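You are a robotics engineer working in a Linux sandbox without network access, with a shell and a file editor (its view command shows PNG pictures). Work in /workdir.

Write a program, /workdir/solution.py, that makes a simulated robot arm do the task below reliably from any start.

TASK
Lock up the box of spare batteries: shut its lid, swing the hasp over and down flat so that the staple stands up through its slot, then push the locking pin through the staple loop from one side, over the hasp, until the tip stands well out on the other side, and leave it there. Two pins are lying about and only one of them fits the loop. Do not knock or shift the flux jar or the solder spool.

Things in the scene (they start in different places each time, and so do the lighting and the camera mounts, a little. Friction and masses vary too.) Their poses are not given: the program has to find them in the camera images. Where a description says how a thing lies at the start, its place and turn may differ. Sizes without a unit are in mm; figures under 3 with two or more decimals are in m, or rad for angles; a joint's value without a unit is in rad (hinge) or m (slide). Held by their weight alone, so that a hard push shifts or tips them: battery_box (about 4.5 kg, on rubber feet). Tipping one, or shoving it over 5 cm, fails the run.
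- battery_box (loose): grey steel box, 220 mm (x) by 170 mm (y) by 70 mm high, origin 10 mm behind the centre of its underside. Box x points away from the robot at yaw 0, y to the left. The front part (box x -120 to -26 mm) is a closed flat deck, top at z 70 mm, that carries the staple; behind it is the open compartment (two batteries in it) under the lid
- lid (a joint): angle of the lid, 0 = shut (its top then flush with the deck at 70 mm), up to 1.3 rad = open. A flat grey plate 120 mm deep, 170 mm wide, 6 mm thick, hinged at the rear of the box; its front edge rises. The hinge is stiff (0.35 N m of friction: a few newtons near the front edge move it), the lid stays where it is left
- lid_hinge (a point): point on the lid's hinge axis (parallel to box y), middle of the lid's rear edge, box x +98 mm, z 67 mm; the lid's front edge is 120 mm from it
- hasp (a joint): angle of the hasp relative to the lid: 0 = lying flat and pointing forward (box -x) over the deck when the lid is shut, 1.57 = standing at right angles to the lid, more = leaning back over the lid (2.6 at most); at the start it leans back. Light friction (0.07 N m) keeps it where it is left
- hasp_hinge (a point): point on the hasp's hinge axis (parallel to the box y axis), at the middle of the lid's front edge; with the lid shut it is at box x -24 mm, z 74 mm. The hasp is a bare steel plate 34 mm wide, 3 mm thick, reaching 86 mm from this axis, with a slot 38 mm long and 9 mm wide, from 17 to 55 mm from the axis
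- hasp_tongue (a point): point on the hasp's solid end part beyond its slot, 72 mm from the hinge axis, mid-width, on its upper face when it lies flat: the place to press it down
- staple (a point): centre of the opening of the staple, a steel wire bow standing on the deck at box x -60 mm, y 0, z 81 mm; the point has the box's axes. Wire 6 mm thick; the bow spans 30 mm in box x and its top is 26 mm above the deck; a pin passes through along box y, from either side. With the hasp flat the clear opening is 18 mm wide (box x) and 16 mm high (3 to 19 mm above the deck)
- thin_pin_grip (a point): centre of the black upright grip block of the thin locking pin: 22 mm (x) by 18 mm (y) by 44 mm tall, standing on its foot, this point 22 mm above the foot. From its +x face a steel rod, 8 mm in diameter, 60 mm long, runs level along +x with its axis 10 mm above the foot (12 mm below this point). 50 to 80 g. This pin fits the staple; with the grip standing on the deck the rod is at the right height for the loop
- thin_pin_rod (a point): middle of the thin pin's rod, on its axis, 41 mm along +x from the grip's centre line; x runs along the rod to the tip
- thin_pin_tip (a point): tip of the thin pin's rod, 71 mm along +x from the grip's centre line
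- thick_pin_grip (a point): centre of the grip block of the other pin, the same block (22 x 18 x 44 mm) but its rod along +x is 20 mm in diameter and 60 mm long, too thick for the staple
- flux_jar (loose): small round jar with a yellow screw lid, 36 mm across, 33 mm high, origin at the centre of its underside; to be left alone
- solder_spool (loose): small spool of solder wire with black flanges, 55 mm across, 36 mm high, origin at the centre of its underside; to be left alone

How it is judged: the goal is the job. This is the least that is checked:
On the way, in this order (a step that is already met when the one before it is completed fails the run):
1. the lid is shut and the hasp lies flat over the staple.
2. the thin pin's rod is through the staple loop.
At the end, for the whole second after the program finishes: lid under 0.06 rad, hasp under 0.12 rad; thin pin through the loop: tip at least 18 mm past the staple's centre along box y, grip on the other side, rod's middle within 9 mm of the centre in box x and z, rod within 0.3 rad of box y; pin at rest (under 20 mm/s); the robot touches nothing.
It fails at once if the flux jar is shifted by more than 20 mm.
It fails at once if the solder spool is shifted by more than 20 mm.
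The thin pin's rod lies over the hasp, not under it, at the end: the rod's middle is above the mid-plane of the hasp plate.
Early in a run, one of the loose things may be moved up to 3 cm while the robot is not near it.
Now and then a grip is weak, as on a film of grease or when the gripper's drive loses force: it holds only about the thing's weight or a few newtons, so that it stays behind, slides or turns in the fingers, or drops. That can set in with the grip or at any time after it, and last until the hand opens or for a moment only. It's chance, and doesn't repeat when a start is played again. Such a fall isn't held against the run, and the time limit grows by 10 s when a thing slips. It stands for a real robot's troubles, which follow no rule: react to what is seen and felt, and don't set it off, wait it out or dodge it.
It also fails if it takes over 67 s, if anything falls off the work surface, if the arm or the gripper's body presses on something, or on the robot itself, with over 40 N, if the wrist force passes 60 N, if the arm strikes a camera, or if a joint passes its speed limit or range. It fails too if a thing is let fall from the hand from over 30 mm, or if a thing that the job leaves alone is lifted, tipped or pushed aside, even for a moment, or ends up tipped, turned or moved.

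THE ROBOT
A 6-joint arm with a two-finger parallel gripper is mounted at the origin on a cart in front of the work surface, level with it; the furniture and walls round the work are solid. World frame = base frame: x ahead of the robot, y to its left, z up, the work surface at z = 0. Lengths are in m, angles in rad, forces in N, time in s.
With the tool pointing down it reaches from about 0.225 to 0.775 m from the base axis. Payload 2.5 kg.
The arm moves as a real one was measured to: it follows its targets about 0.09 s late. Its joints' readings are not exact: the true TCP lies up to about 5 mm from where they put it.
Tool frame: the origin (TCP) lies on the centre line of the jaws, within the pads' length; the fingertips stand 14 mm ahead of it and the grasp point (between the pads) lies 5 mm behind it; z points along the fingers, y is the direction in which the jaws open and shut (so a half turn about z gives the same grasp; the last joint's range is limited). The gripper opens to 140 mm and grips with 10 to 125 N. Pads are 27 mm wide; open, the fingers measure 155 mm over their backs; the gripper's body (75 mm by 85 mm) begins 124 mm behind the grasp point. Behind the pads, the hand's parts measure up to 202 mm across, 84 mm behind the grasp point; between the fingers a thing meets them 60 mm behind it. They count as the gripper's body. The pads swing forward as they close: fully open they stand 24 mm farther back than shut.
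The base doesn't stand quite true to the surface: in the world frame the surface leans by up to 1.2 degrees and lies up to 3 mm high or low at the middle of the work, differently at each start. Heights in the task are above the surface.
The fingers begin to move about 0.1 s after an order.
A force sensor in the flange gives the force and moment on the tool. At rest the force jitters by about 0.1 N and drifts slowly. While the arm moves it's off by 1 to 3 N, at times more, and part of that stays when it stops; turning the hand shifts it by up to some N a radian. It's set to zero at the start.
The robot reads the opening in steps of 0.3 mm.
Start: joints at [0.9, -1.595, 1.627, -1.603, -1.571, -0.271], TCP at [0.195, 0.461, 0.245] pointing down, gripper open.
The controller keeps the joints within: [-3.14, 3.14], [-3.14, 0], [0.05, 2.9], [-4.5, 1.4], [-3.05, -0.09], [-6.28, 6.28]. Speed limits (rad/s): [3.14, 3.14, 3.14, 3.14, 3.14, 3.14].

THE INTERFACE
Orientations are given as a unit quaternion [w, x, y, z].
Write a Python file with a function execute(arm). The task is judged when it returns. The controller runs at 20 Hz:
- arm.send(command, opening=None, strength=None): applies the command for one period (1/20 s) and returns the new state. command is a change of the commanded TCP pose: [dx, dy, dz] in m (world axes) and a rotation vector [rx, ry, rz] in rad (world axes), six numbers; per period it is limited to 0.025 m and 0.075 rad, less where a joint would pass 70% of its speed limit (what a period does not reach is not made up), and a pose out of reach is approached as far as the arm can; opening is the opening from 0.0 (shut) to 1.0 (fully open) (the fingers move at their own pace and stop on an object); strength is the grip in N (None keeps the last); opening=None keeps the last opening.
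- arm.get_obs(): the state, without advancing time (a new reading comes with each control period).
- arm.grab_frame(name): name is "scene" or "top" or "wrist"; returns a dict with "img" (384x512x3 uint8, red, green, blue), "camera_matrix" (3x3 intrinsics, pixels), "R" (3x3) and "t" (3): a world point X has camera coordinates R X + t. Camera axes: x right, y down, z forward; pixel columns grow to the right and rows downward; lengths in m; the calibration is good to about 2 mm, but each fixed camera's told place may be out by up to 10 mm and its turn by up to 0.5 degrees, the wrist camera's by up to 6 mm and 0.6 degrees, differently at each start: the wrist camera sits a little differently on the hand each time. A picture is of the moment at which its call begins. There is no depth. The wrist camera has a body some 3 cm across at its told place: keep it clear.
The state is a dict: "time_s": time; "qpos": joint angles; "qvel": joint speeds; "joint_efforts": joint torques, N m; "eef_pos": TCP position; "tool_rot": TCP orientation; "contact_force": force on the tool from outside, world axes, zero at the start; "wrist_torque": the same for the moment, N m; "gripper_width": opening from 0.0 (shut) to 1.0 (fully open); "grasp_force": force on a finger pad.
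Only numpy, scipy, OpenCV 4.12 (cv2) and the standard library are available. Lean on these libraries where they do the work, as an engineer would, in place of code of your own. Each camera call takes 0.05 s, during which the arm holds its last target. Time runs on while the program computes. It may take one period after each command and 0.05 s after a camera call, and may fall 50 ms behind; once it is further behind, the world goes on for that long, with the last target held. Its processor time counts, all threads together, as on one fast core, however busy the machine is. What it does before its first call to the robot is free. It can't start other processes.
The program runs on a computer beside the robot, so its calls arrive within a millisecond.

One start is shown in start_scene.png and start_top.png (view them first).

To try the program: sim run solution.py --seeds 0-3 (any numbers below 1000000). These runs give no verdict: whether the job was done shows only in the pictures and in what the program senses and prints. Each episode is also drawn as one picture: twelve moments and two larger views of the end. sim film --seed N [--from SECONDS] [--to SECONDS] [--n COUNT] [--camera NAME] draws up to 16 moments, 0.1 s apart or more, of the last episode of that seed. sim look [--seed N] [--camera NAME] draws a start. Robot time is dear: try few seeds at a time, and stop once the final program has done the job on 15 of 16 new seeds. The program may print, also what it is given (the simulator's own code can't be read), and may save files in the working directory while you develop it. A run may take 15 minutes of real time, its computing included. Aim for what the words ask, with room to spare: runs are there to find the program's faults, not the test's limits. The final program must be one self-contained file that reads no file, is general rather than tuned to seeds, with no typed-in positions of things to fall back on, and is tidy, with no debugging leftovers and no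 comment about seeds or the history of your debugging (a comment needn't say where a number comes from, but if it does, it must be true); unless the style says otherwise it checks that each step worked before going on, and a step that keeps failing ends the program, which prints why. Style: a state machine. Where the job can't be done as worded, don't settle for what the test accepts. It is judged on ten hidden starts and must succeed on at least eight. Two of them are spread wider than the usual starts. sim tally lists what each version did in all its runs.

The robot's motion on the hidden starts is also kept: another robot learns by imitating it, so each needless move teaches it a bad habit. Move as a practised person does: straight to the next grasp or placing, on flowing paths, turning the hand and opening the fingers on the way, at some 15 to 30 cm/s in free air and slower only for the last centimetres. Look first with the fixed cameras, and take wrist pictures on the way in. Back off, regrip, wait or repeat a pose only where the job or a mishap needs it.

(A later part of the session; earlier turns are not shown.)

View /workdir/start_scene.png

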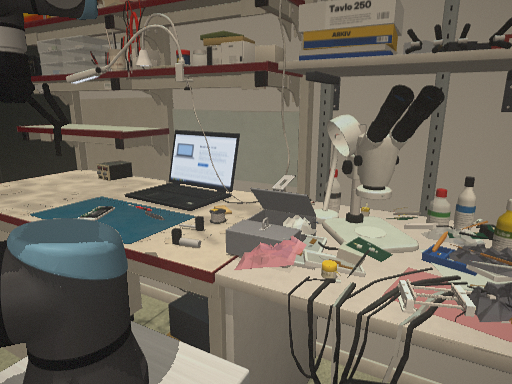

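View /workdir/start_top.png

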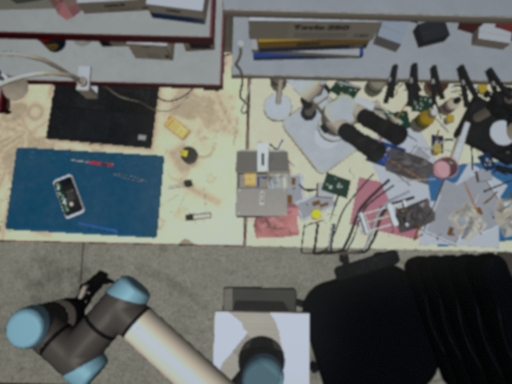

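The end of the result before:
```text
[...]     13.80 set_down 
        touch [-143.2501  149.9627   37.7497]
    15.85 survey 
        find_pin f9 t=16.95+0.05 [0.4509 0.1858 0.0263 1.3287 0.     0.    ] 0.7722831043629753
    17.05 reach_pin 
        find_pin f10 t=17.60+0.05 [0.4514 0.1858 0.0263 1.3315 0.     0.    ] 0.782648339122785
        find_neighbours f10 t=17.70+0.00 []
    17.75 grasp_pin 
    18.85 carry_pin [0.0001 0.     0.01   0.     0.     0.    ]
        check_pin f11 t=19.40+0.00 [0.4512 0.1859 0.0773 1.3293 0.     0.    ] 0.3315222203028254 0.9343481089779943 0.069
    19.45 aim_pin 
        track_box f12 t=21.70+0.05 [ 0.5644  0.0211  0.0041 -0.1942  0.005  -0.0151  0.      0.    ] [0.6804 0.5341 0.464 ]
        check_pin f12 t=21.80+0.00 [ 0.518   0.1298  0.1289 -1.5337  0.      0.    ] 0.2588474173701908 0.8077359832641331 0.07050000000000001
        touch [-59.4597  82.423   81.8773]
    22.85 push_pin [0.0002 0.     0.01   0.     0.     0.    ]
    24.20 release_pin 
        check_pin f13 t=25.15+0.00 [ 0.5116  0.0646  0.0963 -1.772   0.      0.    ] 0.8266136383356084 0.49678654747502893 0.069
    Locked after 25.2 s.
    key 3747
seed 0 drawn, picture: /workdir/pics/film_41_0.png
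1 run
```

```bash
cd /workdir && sim run solution.py --seeds 100-103
```

```text
seed 100: ran (17.82 s, 0.07 s of it while the program computed)
  peaks (forces smoothed over 0.04 s; joint_speed as a share of its limit): {'wrist_N': 16.21, 'joint_speed': 0.5}
  printed:
    Locked after 16.5 s.
seed 101: ran (18.02 s, 0.07 s of it while the program computed)
  peaks (forces smoothed over 0.04 s; joint_speed as a share of its limit): {'wrist_N': 19.19, 'joint_speed': 0.51}
  printed:
    Locked after 16.7 s.
seed 102: ran (16.64 s, 0.09 s of it while the program computed)
  peaks (forces smoothed over 0.04 s; joint_speed as a share of its limit): {'wrist_N': 16.33, 'joint_speed': 0.35}
  printed:
    Locked after 15.3 s.
seed 103: ran (15.95 s, 0.1 s of it while the program computed)
  peaks (forces smoothed over 0.04 s; joint_speed as a share of its limit): {'wrist_N': 19.27, 'joint_speed': 0.5}
  printed:
    Locked after 14.7 s.
seed 100 drawn, picture: /workdir/pics/film_45_100.png
seed 101 drawn, picture: /workdir/pics/film_45_101.png
seed 102 drawn, picture: /workdir/pics/film_45_102.png
seed 103 drawn, picture: /workdir/pics/film_45_103.png
4 run
```

View /workdir/pics/film_45_100.png

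View /workdir/pics/film_45_101.png

View /workdir/pics/film_45_102.png

View /workdir/pics/film_45_103.png

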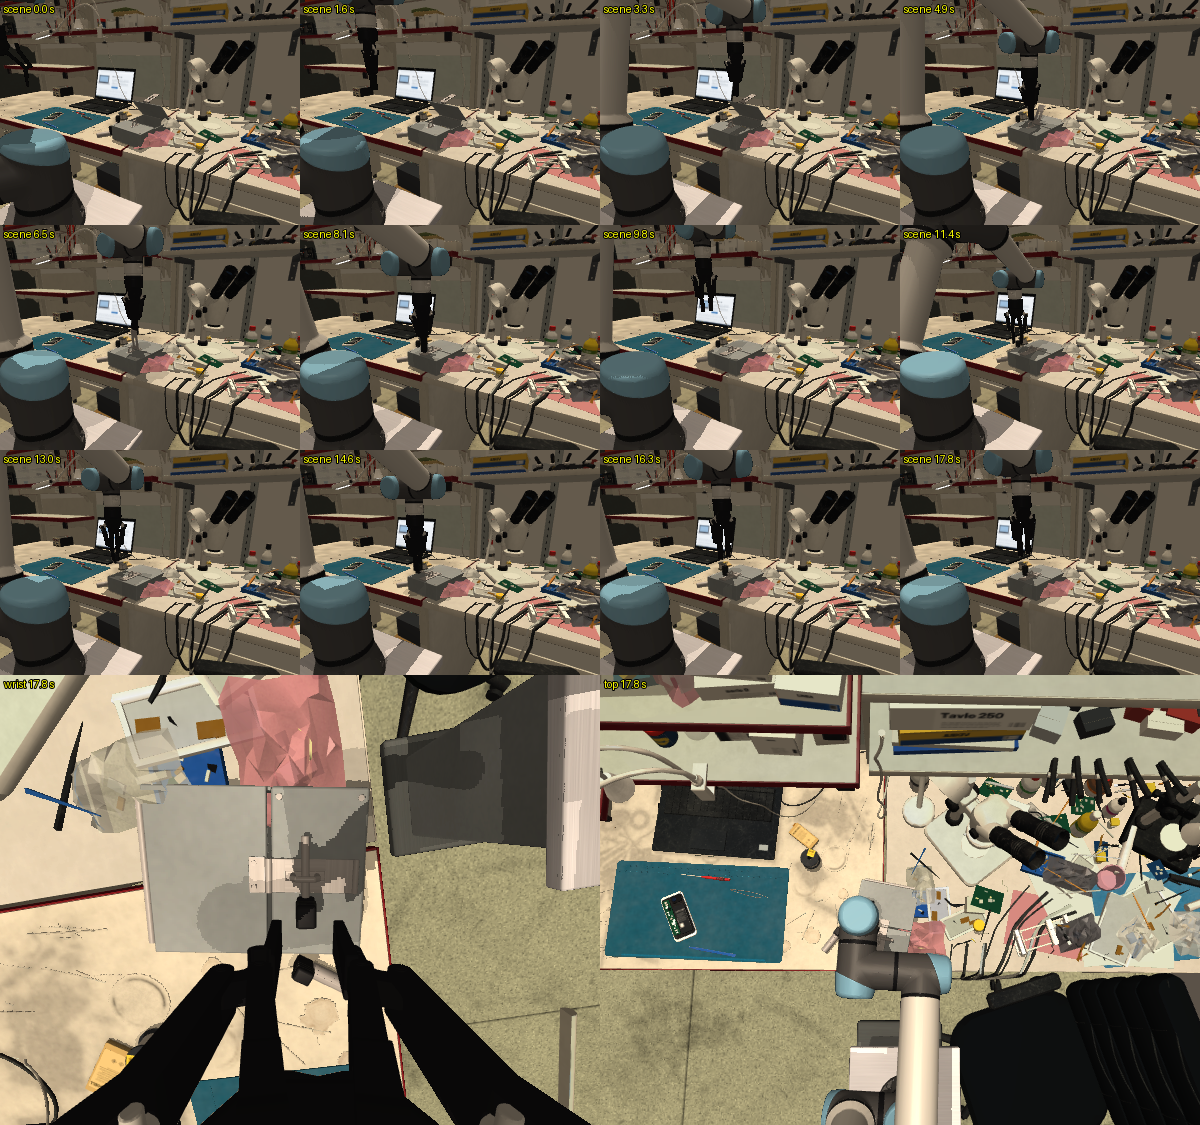

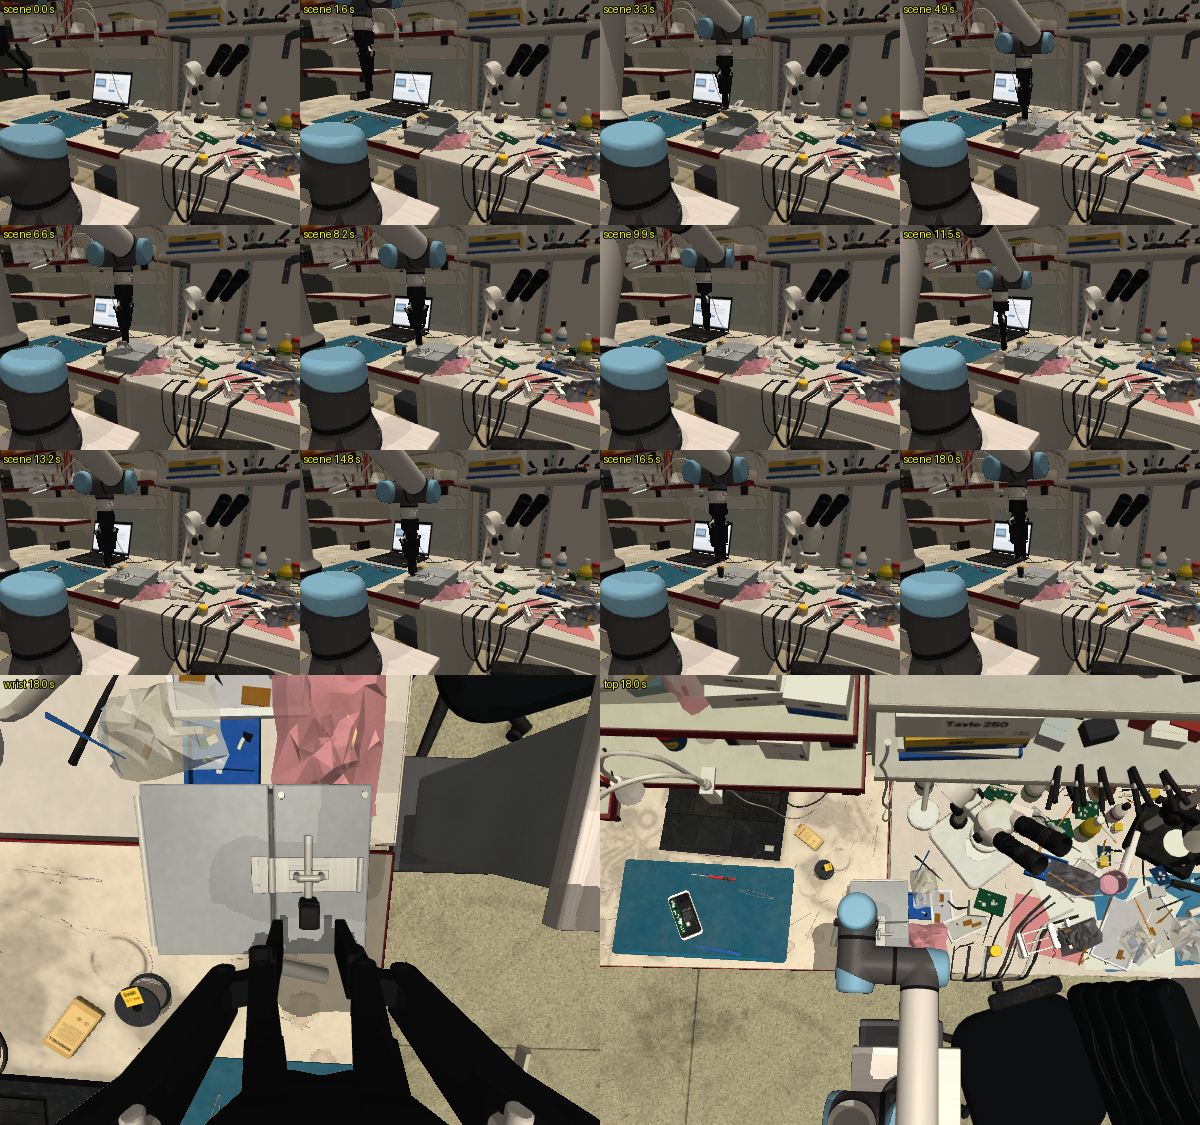

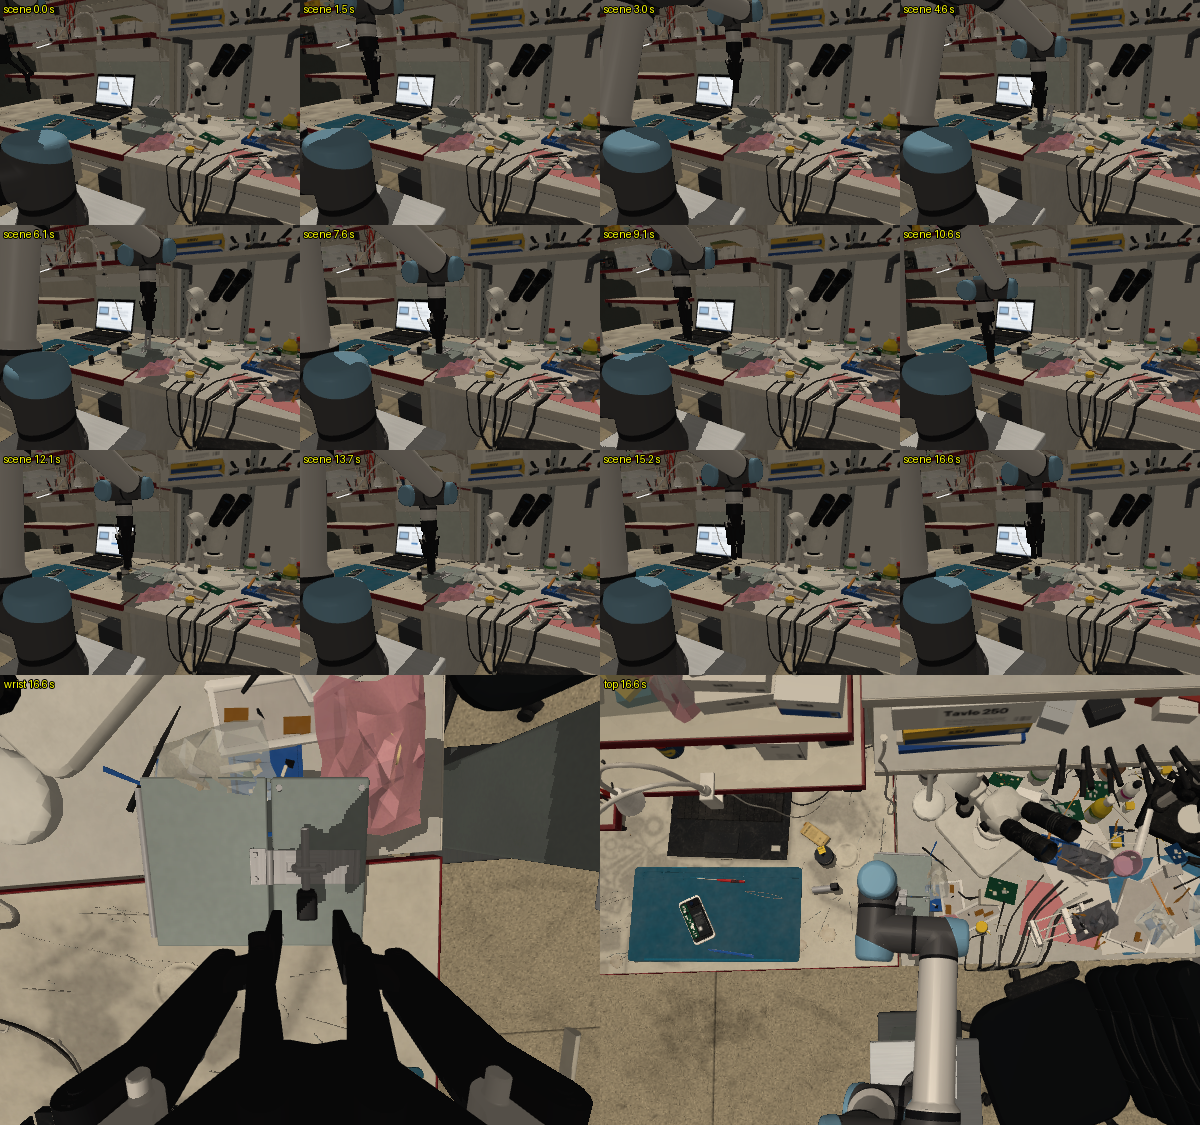

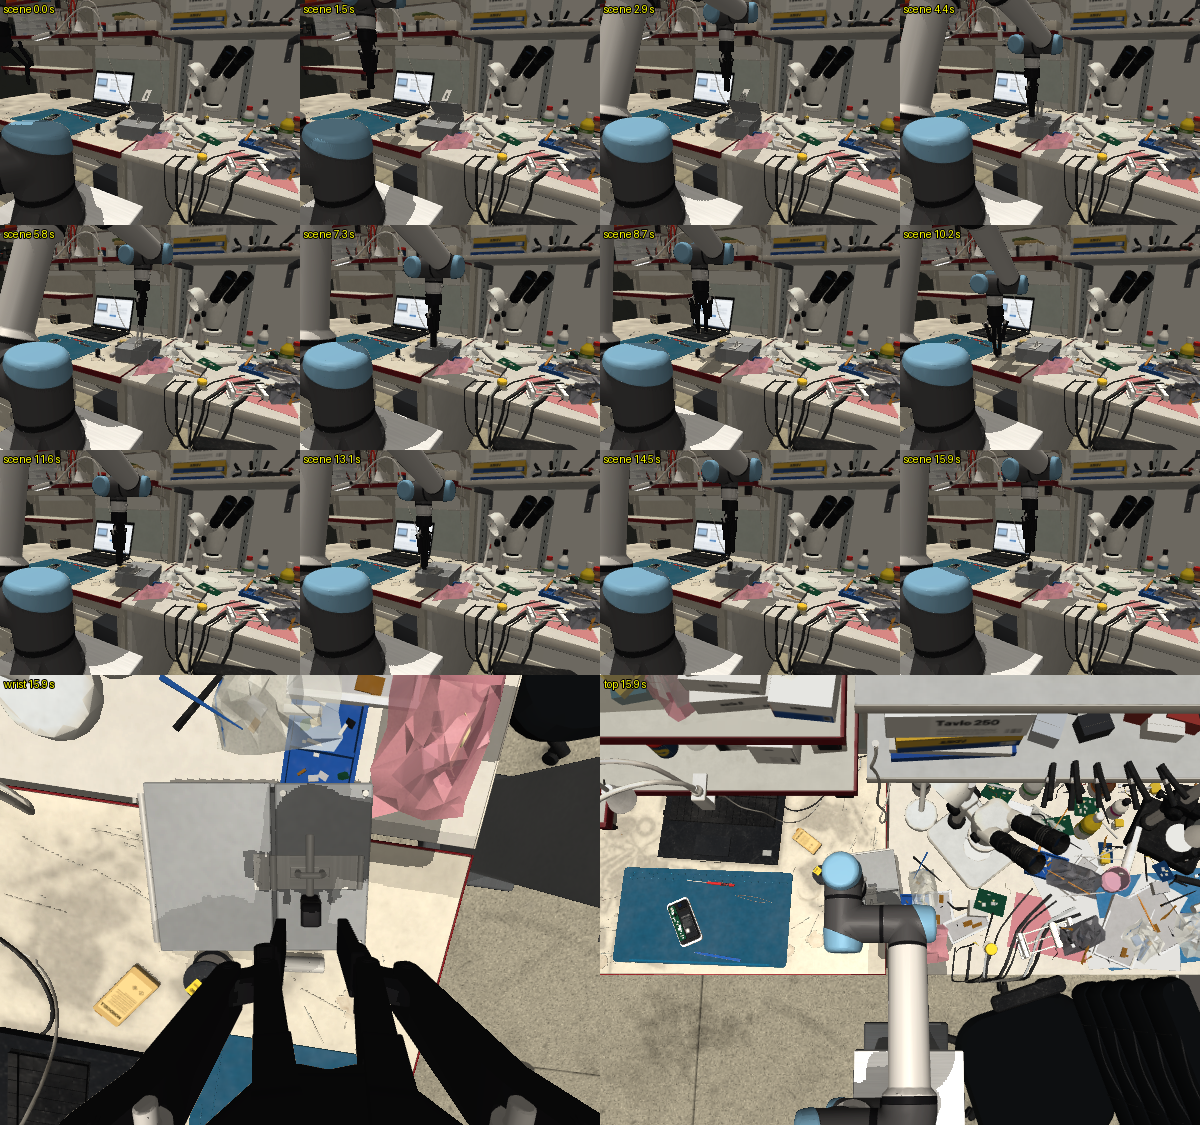

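```bash
cd /workdir && sim run solution.py --seeds 104-107
```

```text
seed 104: ran (19.27 s, 0.27 s of it while the program computed)
  peaks (forces smoothed over 0.04 s; joint_speed as a share of its limit): {'wrist_N': 17.22, 'joint_speed': 0.42}
  printed:
    Locked after 18.0 s.
seed 105: ran (17.38 s, 0.18 s of it while the program computed)
  peaks (forces smoothed over 0.04 s; joint_speed as a share of its limit): {'wrist_N': 11.13, 'joint_speed': 0.38}
  printed:
    Locked after 16.1 s.
seed 106: ran (24.61 s, 0.26 s of it while the program computed)
  peaks (forces smoothed over 0.04 s; joint_speed as a share of its limit): {'wrist_N': 17.16, 'joint_speed': 0.41}
  printed:
    swing_hasp: the hasp did not go down flat; next: back_off
    Locked after 23.3 s.
seed 107: ran (16.84 s, 0.19 s of it while the program computed)
  peaks (forces smoothed over 0.04 s; joint_speed as a share of its limit): {'wrist_N': 16.65, 'joint_speed': 0.45}
  printed:
    Locked after 15.5 s.
seed 104 drawn, picture: /workdir/pics/film_49_104.png
seed 105 drawn, picture: /workdir/pics/film_49_105.png
seed 106 drawn, picture: /workdir/pics/film_49_106.png
seed 107 drawn, picture: /workdir/pics/film_49_107.png
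4 run
```

View /workdir/pics/film_49_106.png

```bash
cd /workdir && sim film --seed 106 --from 4.5 --to 9 --n 16 --camera wrist; cat > dev/ends.py <<'E'
import sys,cv2,glob,numpy as np
T=[]
for s in sys.argv[1:]:
    im=cv2.imread(s);c=cv2.resize(im[760:980,180:420],None,fx=1.7,fy=1.7,interpolation=cv2.INTER_CUBIC);cv2.putText(c,s.split('_')[-1],(5,20),0,.7,(0,255,255),2);T.append(c)
while len(T)%4:T.append(T[0]*0)
cv2.imwrite('/workdir/dev/a.png',np.vstack([np.hstack(T[i:i+4]) for i in range(0,len(T),4)]))
E
python3 dev/ends.py pics/film_49_10[4-7].png
```

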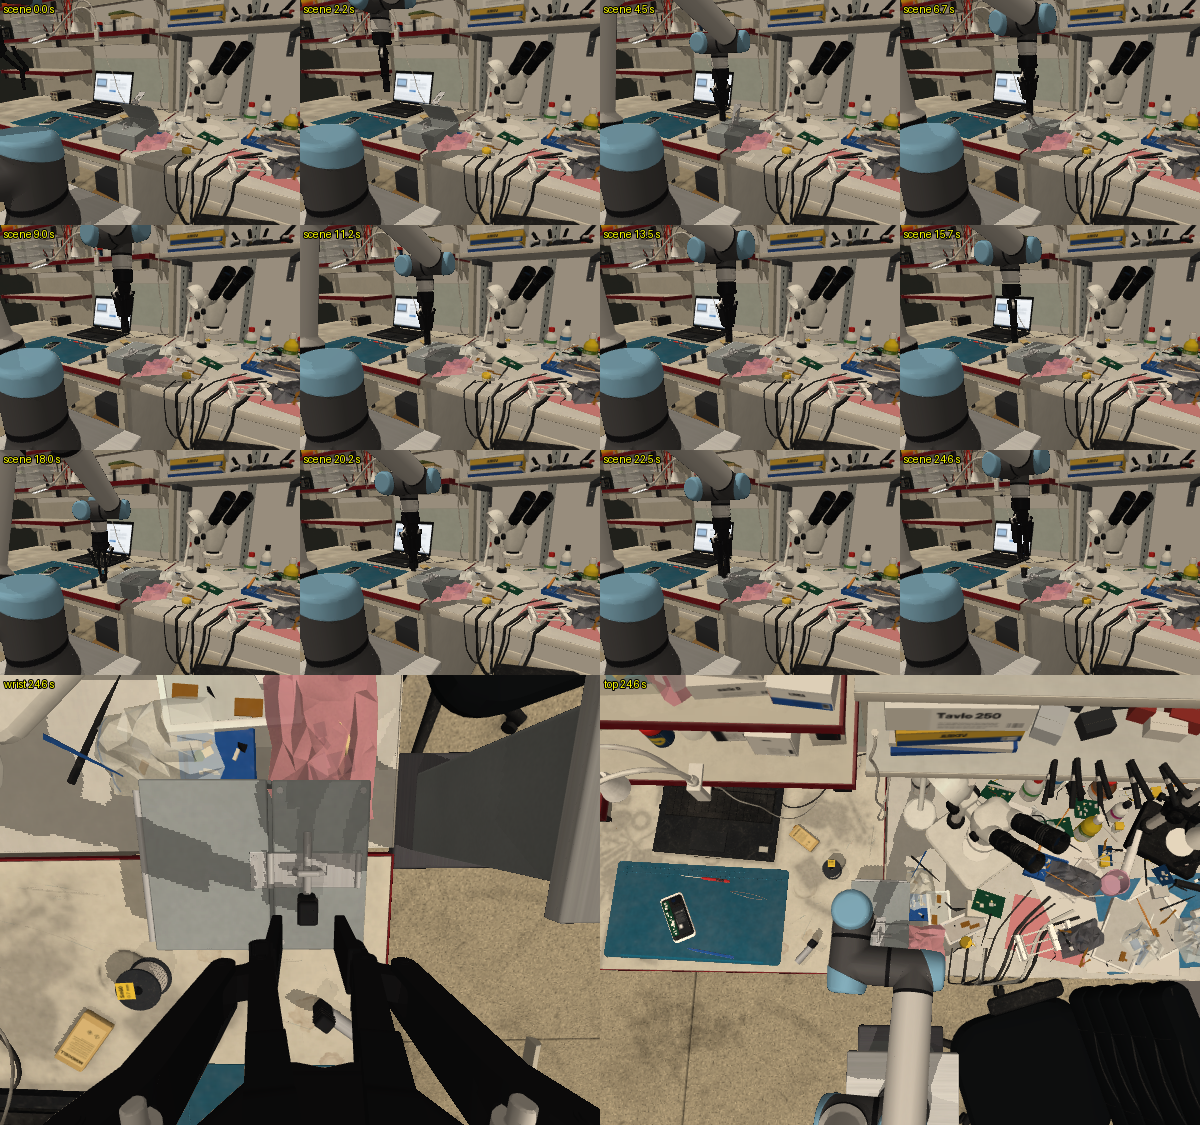

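```text
picture: /workdir/pics/part_1_106.png
```

View /workdir/pics/part_1_106.png

View /workdir/dev/a.png

```bash
cd /workdir && sim run dev/dbg.py --seeds 106
```

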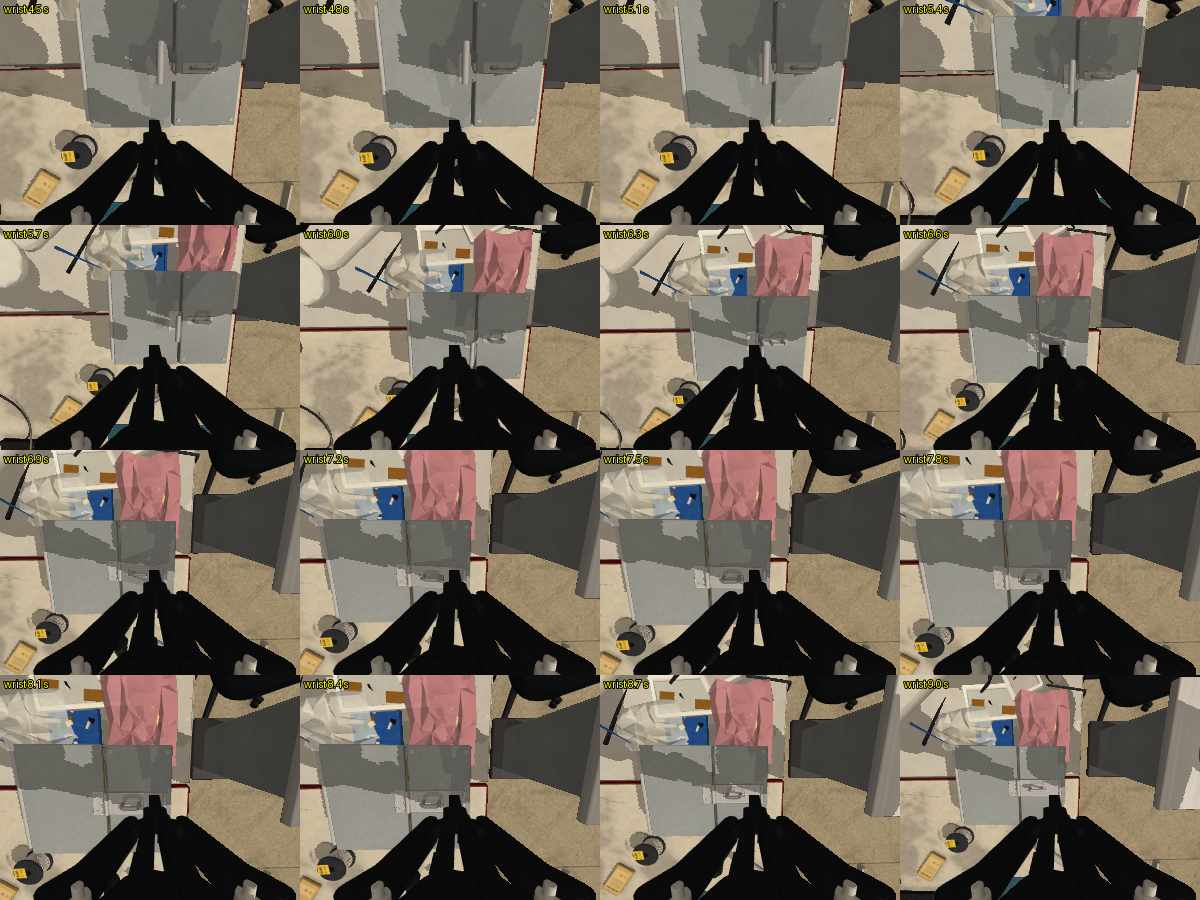

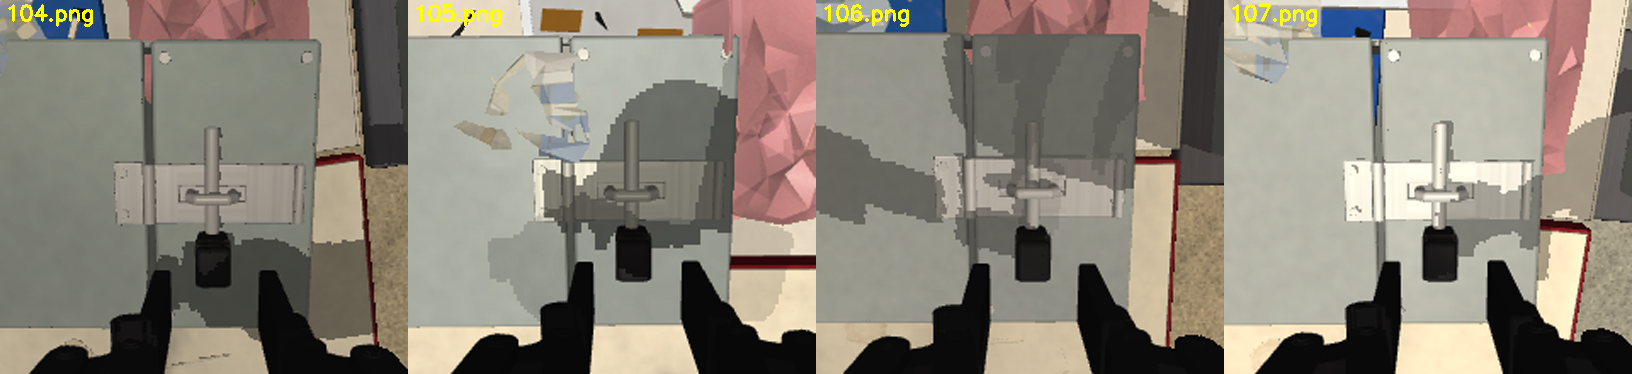

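```text
seed 106: ran (25.15 s)
  peaks (forces smoothed over 0.04 s; joint_speed as a share of its limit): {'wrist_N': 19.63, 'joint_speed': 0.41}
  printed:
    0.00 look 
    0.00 go_in [ 0.5248  0.0912  0.     -0.0152  0.      0.      0.83    2.1   ]
        calibrate_wrist f2 t=0.15+0.00 [ 0.     -0.0005 -0.0023 -0.0001 -0.0009 -0.0012]
        find_pin f3 t=1.35+0.10 [0.5282 0.2711 0.022  0.5465 0.     0.    ] 0.4857760267124872
    1.50 size_up 
        track_box f4 t=2.35+0.15 [ 0.53    0.0987  0.0009 -0.0245  0.0082 -0.0056  0.8285  1.7608] [0.7983 0.8399 0.6398]
    2.55 shut_lid 
        touch [ 8.279  63.0414 71.4425]
    4.70 swing_hasp 
        track_box f5 t=4.75+0.10 [ 0.5349  0.0746  0.0051 -0.0105  0.0024 -0.0008  0.      1.8605] [0.6517 0.5945 0.2525]
        touch [-94.0374   0.0325  68.5152]
    swing_hasp: the hasp did not go down flat; next: back_off
    8.60 back_off 
    9.65 size_up 
        track_box f6 t=10.50+0.10 [ 0.5364  0.0748  0.0009 -0.0175  0.0032 -0.0029  0.0307 -0.0395] [0.7596 0.6945 0.5603]
    10.65 shut_lid 
        touch [ 8.1549 63.0424 71.6842]
    12.30 swing_hasp 
        track_box f7 t=12.35+0.10 [ 0.5357  0.0753  0.0029 -0.0153  0.0067 -0.009   0.      0.0696] [0.5763 0.56   0.5352]
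        touch [-94.1424   0.003   71.6406]
    15.15 check_hasp 
        track_box f8 t=15.70+0.05 [ 0.5367  0.0746  0.004  -0.0208  0.0071 -0.0148  0.     -0.0013] [0.673  0.5708 0.4763]
    15.80 reach_pin 
        find_pin f9 t=17.10+0.05 [0.5258 0.2722 0.0272 0.5403 0.     0.    ] 0.4552758769757929
        find_neighbours f9 t=17.20+0.00 []
    17.25 grasp_pin 
    18.40 carry_pin [ 0.0002  0.      0.01   -0.      0.      0.    ]
        check_pin f10 t=18.95+0.00 [0.5236 0.2686 0.0732 0.4683 0.     0.    ] 0.27178407410275157 0.8624993814406382 0.069
    19.00 aim_pin 
        track_box f11 t=20.35+0.10 [ 0.5364  0.0748  0.0027 -0.015   0.0072 -0.0152  0.      0.    ] [0.6505 0.5862 0.57  ]
        check_pin f11 t=20.50+0.00 [ 0.4824  0.1807  0.1279 -1.3757  0.      0.    ] 0.3208492831607574 0.7909652999401626 0.069
        touch [-59.3803  81.6211  82.5132]
    21.50 push_pin [-0.0006  0.      0.01   -0.      0.      0.    ]
    22.85 release_pin 
        check_pin f12 t=23.80+0.00 [ 0.4761  0.1086  0.0954 -1.5842  0.      0.    ] 0.7451341838299466 0.39567118760693076 0.069
    Locked after 23.9 s.
    key 3191
seed 106 drawn, picture: /workdir/pics/film_50_106.png
1 run
```

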